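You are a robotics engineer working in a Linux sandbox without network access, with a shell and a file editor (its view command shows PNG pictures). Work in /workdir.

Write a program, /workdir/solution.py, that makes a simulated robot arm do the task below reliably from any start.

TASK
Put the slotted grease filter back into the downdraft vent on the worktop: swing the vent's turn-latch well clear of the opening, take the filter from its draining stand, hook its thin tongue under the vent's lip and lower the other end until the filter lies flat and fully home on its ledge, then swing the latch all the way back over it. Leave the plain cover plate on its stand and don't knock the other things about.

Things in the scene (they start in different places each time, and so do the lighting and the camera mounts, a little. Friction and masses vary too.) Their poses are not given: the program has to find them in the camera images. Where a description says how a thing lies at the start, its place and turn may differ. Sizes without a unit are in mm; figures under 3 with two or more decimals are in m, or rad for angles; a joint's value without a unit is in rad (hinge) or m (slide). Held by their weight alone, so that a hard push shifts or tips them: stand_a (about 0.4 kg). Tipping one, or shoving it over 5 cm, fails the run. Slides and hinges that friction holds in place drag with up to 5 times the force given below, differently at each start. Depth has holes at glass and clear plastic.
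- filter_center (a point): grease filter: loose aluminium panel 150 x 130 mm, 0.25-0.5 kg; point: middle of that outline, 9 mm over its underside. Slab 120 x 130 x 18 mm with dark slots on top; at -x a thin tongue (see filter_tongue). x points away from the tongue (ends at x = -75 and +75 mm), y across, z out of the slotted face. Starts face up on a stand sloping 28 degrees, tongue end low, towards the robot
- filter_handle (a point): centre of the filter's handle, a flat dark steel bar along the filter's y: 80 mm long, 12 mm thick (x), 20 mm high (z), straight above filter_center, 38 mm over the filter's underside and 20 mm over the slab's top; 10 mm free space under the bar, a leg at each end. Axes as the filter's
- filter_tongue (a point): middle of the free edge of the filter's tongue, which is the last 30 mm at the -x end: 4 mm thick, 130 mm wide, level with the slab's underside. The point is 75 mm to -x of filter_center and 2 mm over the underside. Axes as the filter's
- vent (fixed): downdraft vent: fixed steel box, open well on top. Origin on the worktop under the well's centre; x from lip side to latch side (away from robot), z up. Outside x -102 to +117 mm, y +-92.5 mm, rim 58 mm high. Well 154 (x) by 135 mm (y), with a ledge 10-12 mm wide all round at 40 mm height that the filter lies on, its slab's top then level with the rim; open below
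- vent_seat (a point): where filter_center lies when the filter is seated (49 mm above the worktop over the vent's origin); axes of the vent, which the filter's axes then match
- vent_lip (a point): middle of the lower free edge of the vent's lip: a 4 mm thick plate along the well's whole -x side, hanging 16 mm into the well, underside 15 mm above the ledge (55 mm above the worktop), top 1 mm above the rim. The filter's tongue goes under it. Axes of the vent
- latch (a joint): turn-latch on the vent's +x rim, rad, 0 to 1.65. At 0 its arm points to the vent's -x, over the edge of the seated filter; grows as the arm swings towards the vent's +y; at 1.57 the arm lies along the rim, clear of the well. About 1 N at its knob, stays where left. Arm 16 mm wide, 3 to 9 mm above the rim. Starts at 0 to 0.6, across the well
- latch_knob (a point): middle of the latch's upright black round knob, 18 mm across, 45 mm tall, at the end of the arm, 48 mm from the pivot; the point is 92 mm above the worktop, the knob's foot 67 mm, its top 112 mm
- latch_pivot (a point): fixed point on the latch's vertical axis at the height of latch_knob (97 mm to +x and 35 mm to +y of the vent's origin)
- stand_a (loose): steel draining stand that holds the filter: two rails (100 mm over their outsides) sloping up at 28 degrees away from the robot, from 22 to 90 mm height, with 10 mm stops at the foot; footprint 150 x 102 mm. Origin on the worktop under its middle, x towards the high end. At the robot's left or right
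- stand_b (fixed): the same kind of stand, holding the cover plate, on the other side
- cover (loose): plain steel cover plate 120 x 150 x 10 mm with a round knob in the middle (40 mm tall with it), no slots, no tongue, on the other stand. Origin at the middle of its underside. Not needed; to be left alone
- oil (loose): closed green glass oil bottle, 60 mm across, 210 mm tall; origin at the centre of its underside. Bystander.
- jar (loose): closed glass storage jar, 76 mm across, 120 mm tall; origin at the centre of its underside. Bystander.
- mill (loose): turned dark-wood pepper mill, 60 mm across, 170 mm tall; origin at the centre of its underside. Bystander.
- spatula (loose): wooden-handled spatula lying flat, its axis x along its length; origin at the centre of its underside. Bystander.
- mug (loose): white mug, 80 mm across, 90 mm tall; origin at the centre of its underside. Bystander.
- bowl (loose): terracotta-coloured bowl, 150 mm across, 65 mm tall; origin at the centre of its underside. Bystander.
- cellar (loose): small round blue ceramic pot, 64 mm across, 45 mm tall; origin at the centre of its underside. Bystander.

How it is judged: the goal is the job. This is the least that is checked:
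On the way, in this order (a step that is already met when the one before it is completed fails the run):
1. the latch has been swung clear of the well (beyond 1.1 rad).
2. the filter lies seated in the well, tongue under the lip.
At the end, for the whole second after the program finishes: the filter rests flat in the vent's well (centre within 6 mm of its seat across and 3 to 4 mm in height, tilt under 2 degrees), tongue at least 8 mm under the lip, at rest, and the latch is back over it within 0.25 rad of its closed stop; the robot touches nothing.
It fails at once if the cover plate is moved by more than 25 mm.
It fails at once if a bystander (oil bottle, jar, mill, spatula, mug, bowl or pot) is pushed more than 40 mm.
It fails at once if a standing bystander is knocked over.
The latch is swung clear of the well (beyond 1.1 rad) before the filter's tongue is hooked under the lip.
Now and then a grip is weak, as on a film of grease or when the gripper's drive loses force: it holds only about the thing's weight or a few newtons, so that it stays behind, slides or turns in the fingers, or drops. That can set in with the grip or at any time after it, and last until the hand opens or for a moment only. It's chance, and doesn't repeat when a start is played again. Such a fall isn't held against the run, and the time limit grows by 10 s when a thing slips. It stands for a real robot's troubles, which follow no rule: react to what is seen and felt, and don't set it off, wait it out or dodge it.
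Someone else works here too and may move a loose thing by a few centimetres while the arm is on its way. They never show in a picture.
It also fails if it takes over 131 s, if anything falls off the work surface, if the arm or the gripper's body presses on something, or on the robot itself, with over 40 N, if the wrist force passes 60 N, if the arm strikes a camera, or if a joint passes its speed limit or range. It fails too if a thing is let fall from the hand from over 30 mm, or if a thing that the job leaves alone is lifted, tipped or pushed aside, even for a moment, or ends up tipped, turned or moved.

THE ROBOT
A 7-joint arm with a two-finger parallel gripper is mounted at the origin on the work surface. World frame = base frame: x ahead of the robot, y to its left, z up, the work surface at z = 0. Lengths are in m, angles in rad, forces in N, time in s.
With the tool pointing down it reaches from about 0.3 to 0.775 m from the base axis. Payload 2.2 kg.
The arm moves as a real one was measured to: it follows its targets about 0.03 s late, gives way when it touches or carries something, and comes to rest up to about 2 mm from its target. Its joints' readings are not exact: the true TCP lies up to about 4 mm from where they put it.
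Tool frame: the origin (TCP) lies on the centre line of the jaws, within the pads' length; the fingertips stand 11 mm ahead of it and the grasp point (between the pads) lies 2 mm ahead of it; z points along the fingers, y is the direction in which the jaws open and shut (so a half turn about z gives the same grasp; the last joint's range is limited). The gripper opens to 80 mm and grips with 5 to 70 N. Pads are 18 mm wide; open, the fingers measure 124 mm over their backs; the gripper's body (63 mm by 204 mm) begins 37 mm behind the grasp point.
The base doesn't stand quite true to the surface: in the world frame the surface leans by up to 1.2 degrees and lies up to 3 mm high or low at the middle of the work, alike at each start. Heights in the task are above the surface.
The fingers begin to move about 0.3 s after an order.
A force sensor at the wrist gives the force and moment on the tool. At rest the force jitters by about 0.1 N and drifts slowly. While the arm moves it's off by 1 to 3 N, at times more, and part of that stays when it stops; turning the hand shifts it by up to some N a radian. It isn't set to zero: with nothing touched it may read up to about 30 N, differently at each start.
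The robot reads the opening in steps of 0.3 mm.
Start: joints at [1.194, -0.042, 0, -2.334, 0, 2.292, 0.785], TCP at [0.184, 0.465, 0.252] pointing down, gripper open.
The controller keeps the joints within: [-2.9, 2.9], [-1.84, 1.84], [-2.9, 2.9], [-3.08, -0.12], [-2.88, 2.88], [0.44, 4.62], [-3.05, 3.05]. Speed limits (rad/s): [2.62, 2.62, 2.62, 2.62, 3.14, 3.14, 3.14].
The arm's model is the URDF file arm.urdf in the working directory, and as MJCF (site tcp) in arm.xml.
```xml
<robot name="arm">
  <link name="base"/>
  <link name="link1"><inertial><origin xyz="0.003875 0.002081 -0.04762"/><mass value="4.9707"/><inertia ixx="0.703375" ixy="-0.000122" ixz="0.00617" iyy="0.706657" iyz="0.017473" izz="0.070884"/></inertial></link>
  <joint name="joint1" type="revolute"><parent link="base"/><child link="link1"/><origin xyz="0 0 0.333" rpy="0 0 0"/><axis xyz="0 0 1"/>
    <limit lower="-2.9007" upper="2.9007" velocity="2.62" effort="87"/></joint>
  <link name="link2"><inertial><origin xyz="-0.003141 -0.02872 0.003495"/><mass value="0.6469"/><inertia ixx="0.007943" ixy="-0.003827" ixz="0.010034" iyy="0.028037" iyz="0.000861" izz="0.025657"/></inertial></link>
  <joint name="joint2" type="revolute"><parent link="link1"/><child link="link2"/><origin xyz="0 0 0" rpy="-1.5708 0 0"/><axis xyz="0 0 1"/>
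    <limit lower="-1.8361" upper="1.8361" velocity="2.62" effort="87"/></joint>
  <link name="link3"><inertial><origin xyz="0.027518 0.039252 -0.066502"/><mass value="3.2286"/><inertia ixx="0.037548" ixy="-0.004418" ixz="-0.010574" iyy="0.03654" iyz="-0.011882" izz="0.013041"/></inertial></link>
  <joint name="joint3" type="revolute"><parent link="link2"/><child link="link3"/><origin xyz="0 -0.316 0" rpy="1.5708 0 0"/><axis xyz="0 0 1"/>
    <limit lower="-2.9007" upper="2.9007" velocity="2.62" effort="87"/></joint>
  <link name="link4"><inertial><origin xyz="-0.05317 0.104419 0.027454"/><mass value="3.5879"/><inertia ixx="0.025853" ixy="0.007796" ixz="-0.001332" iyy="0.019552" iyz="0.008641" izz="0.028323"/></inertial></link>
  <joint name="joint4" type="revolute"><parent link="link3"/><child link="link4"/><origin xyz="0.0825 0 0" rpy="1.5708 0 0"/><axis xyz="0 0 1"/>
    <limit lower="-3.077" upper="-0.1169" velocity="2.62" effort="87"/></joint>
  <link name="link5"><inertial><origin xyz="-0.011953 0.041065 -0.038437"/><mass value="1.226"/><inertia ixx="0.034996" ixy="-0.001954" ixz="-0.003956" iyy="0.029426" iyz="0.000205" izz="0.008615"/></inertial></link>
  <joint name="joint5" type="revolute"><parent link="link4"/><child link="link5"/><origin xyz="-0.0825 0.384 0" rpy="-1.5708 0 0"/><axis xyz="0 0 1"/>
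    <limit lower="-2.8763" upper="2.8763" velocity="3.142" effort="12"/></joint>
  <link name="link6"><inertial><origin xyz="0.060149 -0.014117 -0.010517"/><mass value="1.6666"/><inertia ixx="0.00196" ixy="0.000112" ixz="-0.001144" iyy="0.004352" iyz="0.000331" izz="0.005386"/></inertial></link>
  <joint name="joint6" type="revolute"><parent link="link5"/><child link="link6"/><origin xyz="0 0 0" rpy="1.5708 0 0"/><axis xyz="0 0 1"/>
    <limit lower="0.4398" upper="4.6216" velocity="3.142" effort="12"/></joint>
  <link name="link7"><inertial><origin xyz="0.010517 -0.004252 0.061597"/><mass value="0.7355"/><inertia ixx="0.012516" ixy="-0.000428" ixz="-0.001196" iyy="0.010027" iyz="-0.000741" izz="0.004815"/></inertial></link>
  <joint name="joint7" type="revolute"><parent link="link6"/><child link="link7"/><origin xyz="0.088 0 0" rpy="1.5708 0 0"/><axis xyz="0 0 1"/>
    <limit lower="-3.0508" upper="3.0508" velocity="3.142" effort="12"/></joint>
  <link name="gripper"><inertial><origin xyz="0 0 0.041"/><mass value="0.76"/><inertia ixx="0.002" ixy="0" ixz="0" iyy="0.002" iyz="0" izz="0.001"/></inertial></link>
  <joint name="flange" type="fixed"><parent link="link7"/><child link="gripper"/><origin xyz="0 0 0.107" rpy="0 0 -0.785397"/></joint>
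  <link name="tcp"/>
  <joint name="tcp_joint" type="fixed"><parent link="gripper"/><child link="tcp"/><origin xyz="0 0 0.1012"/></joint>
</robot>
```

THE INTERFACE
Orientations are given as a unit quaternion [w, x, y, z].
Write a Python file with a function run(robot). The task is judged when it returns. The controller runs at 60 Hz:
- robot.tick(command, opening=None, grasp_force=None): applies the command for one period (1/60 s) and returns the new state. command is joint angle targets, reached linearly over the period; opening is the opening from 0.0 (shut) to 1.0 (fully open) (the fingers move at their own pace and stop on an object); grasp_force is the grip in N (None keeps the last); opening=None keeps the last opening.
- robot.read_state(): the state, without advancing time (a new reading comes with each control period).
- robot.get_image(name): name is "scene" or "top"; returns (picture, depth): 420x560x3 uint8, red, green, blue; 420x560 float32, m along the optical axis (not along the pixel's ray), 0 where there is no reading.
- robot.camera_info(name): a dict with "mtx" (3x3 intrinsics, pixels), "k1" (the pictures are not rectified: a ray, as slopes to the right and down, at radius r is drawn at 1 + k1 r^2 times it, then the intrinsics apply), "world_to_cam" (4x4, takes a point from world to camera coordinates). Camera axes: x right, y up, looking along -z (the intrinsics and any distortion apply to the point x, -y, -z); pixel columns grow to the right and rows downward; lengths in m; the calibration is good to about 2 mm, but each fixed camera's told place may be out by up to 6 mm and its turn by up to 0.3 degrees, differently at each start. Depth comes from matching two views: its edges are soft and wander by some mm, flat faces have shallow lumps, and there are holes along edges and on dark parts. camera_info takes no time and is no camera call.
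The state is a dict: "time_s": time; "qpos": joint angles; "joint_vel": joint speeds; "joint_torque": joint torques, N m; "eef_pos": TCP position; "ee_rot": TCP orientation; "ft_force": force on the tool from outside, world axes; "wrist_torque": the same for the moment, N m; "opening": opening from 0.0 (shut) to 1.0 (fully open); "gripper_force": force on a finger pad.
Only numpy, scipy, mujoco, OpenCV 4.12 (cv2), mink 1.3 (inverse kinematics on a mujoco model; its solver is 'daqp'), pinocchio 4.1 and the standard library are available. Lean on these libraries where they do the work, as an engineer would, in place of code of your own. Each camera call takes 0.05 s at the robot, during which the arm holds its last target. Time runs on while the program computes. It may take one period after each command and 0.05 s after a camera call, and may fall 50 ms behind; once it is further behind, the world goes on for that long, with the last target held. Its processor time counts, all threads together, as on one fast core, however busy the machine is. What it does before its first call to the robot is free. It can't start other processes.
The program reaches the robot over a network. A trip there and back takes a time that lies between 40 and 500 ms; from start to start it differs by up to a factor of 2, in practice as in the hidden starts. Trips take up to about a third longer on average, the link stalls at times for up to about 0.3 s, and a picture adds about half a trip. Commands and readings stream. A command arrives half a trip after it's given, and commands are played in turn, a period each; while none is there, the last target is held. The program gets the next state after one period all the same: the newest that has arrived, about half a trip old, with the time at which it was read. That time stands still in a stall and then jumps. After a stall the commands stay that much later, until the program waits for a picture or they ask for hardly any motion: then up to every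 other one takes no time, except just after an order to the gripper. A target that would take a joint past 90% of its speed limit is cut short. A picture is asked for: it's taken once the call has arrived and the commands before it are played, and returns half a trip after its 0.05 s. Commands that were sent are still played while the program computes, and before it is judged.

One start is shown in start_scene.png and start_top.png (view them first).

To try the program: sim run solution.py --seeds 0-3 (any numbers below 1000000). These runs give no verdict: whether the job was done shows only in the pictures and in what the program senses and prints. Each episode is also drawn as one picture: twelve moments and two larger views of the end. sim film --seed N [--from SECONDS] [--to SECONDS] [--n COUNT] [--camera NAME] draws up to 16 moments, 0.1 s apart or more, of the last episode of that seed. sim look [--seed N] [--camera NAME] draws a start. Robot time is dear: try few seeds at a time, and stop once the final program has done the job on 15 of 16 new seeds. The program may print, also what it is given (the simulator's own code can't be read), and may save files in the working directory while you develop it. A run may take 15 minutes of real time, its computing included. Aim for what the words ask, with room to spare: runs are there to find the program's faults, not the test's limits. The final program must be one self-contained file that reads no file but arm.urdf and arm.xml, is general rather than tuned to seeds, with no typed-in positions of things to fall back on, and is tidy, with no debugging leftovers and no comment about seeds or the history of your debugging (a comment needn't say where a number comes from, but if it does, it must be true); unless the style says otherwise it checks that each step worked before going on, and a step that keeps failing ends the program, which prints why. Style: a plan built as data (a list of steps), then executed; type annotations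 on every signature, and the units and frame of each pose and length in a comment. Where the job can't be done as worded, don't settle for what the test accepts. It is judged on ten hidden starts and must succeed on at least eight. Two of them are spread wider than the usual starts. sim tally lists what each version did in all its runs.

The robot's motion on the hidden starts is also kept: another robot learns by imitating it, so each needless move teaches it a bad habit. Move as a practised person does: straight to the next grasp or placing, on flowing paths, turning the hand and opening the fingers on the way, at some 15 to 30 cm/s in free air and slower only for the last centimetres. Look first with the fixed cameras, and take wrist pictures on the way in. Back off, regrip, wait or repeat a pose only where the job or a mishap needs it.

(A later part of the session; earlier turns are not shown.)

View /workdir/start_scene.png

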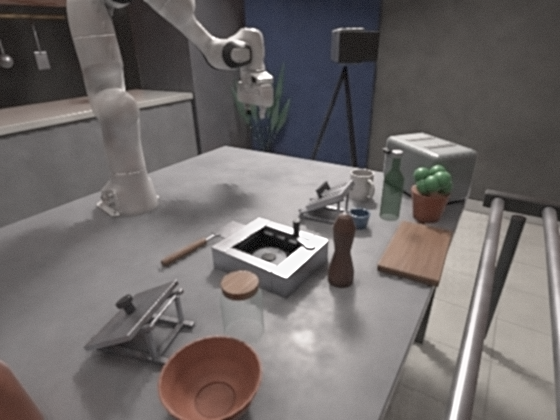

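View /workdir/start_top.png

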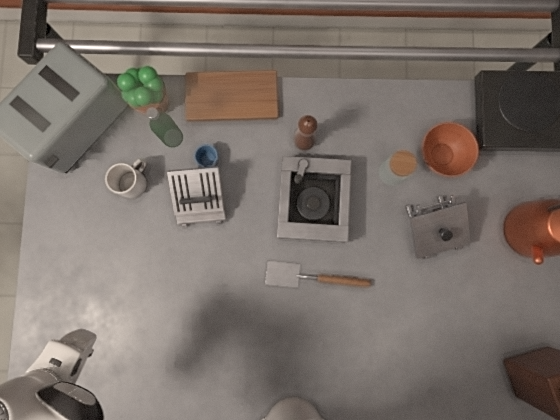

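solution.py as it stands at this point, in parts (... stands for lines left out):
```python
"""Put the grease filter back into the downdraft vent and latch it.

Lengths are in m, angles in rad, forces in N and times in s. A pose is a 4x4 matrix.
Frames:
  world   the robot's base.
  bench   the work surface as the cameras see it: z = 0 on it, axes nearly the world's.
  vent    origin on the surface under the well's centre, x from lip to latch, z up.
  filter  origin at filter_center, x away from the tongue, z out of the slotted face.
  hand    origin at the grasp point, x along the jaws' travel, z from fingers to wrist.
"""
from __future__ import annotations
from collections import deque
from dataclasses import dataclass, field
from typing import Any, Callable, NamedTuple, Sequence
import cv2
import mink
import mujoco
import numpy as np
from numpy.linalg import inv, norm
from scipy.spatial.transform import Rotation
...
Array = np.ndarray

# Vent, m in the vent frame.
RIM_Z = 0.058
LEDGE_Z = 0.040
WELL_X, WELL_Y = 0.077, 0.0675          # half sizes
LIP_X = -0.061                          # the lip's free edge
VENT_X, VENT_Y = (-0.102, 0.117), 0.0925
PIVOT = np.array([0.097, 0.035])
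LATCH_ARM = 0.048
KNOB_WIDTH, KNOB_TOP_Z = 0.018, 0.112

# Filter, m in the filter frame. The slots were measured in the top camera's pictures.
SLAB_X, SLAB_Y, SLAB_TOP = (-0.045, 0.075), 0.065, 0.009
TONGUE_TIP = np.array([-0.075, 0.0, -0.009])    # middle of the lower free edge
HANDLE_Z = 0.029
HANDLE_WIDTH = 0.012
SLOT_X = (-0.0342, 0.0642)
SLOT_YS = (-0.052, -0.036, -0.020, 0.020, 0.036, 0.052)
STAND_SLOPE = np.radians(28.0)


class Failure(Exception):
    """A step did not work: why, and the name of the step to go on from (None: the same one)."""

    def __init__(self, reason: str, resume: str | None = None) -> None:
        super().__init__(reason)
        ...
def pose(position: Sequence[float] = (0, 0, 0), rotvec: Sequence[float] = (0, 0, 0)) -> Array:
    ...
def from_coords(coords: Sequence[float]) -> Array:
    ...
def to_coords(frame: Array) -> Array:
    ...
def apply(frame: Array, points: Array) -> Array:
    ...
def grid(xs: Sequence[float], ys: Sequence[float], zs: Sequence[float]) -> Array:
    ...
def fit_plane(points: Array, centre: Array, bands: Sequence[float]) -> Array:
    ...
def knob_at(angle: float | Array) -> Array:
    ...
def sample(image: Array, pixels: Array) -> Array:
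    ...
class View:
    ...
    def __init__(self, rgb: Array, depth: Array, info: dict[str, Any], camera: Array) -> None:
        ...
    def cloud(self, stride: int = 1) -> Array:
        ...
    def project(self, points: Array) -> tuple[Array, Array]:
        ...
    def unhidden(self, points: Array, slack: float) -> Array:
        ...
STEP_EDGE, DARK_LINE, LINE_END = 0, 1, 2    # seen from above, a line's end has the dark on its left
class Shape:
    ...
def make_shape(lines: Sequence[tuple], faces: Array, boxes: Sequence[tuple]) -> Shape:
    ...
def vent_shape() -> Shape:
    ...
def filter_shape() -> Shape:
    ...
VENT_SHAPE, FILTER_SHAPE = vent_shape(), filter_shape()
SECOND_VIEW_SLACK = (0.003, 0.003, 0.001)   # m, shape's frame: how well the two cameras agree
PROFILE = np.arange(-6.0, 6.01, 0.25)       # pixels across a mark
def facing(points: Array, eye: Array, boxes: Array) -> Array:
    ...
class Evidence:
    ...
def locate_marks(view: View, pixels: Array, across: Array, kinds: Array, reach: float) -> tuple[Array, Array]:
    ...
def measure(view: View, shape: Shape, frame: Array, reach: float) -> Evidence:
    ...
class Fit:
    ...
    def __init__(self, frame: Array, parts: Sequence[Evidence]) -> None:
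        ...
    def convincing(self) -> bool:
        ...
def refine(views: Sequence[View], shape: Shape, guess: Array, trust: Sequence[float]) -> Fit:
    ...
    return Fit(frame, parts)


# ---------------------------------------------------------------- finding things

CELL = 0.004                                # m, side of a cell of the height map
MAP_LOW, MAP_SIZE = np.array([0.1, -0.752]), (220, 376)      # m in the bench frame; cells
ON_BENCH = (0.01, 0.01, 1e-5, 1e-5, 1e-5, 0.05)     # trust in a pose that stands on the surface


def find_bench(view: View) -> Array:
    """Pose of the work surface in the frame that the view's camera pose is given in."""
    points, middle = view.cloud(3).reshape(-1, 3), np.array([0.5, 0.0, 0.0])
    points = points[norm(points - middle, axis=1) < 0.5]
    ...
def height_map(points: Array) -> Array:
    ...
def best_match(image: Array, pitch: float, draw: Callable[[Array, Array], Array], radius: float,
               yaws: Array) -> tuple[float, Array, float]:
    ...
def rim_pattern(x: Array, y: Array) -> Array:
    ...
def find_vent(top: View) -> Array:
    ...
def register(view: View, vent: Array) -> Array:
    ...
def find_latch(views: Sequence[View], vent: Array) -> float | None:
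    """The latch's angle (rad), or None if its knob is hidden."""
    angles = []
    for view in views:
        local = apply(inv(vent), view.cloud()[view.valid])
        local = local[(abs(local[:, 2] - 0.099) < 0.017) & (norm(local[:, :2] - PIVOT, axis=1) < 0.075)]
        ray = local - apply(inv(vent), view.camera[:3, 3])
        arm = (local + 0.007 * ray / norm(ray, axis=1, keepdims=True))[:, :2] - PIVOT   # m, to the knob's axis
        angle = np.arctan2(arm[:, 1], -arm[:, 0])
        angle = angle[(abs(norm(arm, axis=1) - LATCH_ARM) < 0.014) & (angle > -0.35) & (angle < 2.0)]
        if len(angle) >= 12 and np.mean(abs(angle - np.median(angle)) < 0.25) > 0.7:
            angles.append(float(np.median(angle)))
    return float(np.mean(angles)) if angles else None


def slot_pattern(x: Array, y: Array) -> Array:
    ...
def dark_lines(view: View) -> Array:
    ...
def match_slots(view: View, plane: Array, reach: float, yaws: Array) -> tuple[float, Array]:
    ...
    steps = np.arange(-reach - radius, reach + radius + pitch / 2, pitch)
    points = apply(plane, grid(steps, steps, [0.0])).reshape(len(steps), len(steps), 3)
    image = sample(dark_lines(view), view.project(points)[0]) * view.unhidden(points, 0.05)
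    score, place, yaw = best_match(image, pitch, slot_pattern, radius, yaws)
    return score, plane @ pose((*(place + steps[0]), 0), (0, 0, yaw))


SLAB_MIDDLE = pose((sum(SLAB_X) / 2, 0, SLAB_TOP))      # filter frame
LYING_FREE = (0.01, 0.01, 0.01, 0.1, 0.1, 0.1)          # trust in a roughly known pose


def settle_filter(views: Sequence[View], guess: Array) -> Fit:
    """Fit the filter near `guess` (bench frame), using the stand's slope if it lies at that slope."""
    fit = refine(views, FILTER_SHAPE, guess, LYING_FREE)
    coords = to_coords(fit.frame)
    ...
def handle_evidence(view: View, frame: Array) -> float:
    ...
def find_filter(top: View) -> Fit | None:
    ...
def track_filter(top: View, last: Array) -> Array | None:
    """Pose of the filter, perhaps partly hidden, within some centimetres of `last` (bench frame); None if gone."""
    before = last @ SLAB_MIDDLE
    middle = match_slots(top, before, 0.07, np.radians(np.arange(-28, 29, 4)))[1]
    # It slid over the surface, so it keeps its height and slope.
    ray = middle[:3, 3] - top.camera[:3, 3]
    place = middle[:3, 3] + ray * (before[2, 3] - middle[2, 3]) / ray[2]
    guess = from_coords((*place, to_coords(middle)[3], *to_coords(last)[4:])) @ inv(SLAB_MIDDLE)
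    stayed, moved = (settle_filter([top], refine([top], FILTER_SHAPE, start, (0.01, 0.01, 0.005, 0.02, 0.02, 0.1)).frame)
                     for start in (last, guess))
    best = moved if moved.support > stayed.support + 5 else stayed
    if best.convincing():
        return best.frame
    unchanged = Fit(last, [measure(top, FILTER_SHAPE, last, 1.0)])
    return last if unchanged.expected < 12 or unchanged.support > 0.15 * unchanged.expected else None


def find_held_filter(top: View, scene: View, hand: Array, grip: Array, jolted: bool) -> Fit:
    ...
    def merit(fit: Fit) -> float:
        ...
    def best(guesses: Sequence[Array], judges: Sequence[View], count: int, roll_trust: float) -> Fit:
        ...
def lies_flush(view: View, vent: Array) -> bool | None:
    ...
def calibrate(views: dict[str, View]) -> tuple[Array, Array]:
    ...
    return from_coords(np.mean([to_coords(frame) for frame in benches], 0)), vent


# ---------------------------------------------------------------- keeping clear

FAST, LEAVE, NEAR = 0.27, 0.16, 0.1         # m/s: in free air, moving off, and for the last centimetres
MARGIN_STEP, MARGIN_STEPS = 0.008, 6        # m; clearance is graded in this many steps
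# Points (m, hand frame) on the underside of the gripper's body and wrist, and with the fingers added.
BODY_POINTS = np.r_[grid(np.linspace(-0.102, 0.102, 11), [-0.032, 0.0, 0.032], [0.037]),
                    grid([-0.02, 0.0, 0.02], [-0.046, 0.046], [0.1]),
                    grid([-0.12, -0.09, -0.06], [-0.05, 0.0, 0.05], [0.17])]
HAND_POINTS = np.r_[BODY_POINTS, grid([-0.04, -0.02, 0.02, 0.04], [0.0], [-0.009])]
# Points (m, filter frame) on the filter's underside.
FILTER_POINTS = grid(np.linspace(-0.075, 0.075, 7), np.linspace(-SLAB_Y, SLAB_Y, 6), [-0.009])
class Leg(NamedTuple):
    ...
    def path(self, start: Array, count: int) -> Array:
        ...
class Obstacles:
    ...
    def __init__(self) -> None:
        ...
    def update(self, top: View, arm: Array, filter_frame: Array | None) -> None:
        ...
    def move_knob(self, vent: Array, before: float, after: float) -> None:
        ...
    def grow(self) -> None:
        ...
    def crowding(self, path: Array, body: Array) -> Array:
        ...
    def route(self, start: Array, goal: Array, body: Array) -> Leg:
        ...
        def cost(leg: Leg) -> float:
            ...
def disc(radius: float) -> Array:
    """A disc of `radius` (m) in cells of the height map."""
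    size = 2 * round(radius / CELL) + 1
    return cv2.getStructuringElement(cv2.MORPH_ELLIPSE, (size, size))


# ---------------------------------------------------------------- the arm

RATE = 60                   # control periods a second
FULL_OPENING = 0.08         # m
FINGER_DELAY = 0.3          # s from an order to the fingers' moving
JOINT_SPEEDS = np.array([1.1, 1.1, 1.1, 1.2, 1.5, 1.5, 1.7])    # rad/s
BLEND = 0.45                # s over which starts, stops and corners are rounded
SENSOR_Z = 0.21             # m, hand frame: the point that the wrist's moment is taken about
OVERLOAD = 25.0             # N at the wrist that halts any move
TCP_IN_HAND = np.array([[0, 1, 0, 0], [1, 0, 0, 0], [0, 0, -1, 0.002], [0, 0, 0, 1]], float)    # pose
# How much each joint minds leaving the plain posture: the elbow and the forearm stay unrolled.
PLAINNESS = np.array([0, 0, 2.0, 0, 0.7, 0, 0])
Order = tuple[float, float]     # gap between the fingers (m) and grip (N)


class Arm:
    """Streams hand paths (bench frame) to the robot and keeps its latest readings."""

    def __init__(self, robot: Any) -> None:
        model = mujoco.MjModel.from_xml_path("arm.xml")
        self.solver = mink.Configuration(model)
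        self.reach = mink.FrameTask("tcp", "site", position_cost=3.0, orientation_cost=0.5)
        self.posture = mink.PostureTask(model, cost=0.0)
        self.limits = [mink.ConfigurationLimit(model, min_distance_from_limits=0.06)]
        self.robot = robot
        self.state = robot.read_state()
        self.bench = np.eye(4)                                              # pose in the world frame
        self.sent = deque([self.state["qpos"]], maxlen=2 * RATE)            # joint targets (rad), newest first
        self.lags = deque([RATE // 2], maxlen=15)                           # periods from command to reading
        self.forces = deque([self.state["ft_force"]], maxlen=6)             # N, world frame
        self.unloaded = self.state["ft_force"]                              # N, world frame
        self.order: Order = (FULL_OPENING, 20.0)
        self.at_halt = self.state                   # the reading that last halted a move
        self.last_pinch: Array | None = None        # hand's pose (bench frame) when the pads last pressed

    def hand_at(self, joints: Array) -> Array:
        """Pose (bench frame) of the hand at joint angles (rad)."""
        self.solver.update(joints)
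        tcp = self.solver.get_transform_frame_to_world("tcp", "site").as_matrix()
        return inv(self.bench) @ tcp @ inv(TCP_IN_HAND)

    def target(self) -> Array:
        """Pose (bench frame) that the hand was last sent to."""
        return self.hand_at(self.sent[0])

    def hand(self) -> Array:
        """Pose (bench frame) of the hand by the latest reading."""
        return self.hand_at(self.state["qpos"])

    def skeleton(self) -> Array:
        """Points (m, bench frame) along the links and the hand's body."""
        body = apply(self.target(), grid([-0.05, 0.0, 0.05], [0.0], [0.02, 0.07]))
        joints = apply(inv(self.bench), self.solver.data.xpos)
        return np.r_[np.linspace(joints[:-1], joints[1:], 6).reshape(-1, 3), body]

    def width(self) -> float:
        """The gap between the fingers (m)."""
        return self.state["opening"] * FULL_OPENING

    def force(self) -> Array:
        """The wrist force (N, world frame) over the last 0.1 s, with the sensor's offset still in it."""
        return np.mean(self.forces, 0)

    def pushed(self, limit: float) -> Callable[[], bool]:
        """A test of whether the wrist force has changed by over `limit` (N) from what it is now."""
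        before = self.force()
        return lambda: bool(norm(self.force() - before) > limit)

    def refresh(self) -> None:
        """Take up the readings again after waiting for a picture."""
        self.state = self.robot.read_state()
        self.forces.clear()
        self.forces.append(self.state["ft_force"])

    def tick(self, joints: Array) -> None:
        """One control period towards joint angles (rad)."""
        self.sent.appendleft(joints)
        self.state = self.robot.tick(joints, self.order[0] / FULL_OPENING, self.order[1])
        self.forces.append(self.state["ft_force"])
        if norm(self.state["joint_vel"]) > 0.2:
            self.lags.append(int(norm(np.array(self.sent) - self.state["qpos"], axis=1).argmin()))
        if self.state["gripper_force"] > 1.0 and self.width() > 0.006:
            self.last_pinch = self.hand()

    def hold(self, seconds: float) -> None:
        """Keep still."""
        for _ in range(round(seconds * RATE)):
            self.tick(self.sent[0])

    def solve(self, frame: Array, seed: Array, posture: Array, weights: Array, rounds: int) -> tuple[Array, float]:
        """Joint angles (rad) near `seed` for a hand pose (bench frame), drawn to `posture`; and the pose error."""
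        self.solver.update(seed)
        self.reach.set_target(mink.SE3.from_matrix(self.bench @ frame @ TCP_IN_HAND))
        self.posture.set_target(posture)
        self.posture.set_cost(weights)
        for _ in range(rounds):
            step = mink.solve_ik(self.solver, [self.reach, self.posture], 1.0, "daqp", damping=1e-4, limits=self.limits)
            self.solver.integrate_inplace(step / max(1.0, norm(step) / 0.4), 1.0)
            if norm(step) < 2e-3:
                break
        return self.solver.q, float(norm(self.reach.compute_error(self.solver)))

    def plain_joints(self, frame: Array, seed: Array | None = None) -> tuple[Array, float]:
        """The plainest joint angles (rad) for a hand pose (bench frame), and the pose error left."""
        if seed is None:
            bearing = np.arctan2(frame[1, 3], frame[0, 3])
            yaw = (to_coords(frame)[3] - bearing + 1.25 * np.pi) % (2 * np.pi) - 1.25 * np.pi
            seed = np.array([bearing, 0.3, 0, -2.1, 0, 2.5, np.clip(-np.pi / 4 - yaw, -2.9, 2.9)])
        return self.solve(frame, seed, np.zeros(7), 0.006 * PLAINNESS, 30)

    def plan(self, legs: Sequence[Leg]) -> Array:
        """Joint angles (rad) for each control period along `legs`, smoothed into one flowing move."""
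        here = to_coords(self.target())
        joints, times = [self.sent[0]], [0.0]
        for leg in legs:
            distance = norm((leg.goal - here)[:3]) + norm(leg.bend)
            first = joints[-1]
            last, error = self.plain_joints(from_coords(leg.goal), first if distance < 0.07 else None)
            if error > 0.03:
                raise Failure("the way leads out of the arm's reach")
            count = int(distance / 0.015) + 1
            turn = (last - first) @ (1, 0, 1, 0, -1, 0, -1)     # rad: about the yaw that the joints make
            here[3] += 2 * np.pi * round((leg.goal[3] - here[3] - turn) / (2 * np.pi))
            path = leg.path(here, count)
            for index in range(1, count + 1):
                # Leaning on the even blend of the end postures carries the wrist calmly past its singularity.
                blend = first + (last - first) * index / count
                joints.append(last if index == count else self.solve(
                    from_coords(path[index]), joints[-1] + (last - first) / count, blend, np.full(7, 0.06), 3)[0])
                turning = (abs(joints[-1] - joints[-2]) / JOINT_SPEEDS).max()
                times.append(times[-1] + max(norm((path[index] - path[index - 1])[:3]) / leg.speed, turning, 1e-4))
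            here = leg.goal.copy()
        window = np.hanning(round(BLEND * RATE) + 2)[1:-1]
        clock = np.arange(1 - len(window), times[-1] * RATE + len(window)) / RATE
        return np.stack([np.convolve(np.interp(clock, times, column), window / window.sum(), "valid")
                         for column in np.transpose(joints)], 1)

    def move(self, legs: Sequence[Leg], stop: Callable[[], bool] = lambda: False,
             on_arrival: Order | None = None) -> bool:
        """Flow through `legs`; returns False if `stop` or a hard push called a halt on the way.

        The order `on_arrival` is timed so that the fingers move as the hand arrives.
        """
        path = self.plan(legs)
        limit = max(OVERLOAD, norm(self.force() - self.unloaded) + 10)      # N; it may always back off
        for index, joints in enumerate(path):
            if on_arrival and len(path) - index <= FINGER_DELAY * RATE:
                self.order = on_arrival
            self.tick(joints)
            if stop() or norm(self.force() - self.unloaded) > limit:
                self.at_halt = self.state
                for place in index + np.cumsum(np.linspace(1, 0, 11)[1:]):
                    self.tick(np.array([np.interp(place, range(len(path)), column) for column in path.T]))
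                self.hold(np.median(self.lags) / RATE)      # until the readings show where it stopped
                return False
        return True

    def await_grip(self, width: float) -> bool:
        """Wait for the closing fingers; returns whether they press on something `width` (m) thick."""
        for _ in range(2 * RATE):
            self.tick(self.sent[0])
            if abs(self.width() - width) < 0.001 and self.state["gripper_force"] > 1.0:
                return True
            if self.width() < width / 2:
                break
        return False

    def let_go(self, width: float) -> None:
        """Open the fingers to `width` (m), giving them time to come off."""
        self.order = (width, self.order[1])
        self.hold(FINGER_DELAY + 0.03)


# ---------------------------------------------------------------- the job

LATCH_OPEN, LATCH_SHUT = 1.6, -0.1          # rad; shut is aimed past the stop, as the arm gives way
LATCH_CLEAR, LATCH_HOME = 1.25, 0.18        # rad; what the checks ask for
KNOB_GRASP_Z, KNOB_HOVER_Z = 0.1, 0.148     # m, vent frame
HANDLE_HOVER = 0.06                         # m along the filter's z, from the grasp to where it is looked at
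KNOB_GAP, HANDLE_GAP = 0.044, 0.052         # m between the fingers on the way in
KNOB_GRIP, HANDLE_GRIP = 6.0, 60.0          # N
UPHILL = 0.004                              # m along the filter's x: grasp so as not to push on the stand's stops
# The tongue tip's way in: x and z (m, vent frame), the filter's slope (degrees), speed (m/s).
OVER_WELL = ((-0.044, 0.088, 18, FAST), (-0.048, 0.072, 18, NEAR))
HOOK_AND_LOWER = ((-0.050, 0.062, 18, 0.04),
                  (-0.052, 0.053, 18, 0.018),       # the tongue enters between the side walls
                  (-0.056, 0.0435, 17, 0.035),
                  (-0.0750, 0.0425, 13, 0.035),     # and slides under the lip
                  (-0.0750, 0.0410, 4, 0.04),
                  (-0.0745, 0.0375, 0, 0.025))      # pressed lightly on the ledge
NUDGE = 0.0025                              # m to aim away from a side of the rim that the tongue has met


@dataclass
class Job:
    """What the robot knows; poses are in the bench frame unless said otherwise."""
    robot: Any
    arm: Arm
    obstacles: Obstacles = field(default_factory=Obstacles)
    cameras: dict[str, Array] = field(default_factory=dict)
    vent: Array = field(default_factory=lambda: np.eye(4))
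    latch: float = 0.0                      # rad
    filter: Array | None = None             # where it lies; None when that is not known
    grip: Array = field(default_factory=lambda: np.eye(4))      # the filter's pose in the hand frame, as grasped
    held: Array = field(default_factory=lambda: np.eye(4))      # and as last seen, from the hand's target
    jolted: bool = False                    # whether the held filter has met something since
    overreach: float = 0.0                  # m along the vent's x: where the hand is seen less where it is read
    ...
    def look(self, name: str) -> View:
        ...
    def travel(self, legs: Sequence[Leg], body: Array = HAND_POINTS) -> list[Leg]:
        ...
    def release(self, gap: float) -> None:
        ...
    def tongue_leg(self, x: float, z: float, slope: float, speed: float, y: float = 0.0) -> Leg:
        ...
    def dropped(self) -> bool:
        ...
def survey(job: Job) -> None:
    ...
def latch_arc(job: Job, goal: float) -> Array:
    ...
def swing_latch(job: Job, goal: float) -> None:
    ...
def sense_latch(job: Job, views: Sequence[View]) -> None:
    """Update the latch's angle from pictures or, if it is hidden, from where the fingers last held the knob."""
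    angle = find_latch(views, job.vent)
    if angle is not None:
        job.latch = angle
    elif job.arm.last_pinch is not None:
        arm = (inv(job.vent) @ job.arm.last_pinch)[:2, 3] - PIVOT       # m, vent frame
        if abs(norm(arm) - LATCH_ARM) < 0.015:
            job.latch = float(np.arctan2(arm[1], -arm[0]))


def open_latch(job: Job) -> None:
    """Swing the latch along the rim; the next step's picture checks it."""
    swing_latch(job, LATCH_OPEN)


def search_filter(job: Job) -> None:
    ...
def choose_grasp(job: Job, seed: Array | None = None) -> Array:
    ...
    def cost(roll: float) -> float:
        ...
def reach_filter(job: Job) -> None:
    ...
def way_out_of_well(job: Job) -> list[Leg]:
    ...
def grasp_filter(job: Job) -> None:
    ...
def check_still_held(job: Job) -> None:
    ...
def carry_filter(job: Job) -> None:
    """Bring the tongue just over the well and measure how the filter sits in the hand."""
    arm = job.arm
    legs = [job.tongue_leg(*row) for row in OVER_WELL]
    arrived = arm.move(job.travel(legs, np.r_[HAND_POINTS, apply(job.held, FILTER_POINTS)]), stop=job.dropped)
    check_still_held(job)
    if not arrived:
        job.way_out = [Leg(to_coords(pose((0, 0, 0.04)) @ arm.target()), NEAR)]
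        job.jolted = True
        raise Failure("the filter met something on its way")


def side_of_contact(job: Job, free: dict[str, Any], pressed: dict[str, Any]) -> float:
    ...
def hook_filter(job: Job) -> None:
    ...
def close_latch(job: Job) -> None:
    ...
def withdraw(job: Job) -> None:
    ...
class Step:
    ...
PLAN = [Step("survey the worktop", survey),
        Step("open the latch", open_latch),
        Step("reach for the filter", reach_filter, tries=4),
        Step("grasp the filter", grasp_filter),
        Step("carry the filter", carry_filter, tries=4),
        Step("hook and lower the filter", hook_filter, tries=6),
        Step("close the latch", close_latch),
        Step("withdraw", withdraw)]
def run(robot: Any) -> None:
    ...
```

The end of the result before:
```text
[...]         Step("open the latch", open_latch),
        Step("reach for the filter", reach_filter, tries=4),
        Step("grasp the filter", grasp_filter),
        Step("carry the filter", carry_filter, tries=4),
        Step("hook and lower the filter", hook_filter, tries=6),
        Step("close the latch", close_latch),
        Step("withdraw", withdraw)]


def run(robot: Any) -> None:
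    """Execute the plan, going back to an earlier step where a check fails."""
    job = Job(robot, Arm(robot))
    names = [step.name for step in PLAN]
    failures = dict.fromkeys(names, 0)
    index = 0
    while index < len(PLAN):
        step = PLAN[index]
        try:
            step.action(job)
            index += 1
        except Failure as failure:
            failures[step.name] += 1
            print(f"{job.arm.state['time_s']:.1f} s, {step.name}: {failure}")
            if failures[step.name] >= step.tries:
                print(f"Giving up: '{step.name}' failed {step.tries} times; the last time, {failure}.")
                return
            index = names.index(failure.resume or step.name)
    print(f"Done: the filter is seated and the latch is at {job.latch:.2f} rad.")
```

```bash
cd /workdir; python - <<'E'
def rep(a,b):
    global s
    assert s.count(a)==1,a
    s=s.replace(a,b)
s=open("solution.py").read()
rep("A pose is a 4x4 matrix.\n","A pose is a 4x4 matrix;\n\"coords\" are the same as six numbers: x, y, z (m) and yaw, pitch, roll (rad).\n")
rep('''"""Bring the tongue just over the well and measure how the filter sits in the hand."""''','''"""Lift the filter and bring its tongue just over the well."""''')
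rep('''    stayed, moved = (settle_filter([top], refine([top], FILTER_SHAPE, start, (0.01, 0.01, 0.005, 0.02, 0.02, 0.1)).frame)
''','''    trust = (0.01, 0.01, 0.005, 0.02, 0.02, 0.1)        # m and rad, filter frame
    stayed, moved = (settle_filter([top], refine([top], FILTER_SHAPE, start, trust).frame)
''')
rep("where the hand is seen less where it is read","how far the hand is seen beyond its reading")
rep('''        arm = (inv(job.vent) @ job.arm.last_pinch)[:2, 3] - PIVOT       # m, vent frame
        if abs(norm(arm) - LATCH_ARM) < 0.015:
            job.latch = float(np.arctan2(arm[1], -arm[0]))''','''        spoke = (inv(job.vent) @ job.arm.last_pinch)[:2, 3] - PIVOT     # m, vent frame
        if abs(norm(spoke) - LATCH_ARM) < 0.015:
            job.latch = float(np.arctan2(spoke[1], -spoke[0]))''')
rep('''        arm = (local + 0.007 * ray / norm(ray, axis=1, keepdims=True))[:, :2] - PIVOT   # m, to the knob's axis
        angle = np.arctan2(arm[:, 1], -arm[:, 0])
        angle = angle[(abs(norm(arm, axis=1)''','''        spokes = (local + 0.007 * ray / norm(ray, axis=1, keepdims=True))[:, :2] - PIVOT    # m, to the knob's axis
        angle = np.arctan2(spokes[:, 1], -spokes[:, 0])
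        angle = angle[(abs(norm(spokes, axis=1)''')
rep("the next step's picture checks it.","besides the feel of the knob, the next picture checks it.")
rep("PIVOT = np.array([0.097, 0.035])\nLATCH_ARM = 0.048\n","PIVOT = np.array([0.097, 0.035])        # the latch's axis\nLATCH_ARM = 0.048                       # from the axis to the knob\n")
rep("STAND_SLOPE = np.radians(28.0)\n","STAND_SLOPE = np.radians(28.0)          # rad\n")
rep("0.05)     # trust in a pose that stands on the surface","0.05)     # m and rad: trust in a pose that stands on the surface")
rep("# trust in a roughly known pose","# m and rad: trust in a roughly known pose")
rep("float)    # pose\n","float)    # hand frame\n")
rep("SLAB_TOP))      # filter frame","SLAB_TOP))      # pose in the filter frame")
rep("# Points (m, hand frame) on the underside of the gripper's body and wrist, and with the fingers added.","# Points (m, hand frame) on the underside of the gripper's body and the wrist; HAND_POINTS adds the fingertips.")
open("solution.py","w").write(s)
E
awk 'length>120{print FILENAME": "FNR}' solution.py; grep -c . solution.py; grep -E '^(def|class) ' solution.py | sort | uniq -d
sim run solution.py --seeds 100-103 | sed 's/peaks (.*)://'
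```

```text
953
seed 100: ran (25.12 s, 0.7 s of it while the program computed)
   {'wrist_N': 7.95, 'joint_speed': 0.56}
  printed:
    Done: the filter is seated and the latch is at -0.05 rad.
seed 101: ran (27.5 s, 0.63 s of it while the program computed)
   {'wrist_N': 7.74, 'joint_speed': 0.55}
  printed:
    Done: the filter is seated and the latch is at 0.00 rad.
seed 102: ran (25.02 s, 0.68 s of it while the program computed)
   {'wrist_N': 13.93, 'joint_speed': 0.56}
  printed:
    Done: the filter is seated and the latch is at 0.04 rad.
seed 103: ran (25.33 s, 0.73 s of it while the program computed)
   {'wrist_N': 8.93, 'joint_speed': 0.56}
  printed:
    Done: the filter is seated and the latch is at 0.11 rad.
seed 100 drawn, picture: /workdir/pics/film_30_100.png
seed 101 drawn, picture: /workdir/pics/film_30_101.png
seed 102 drawn, picture: /workdir/pics/film_30_102.png
seed 103 drawn, picture: /workdir/pics/film_30_103.png
4 run
```

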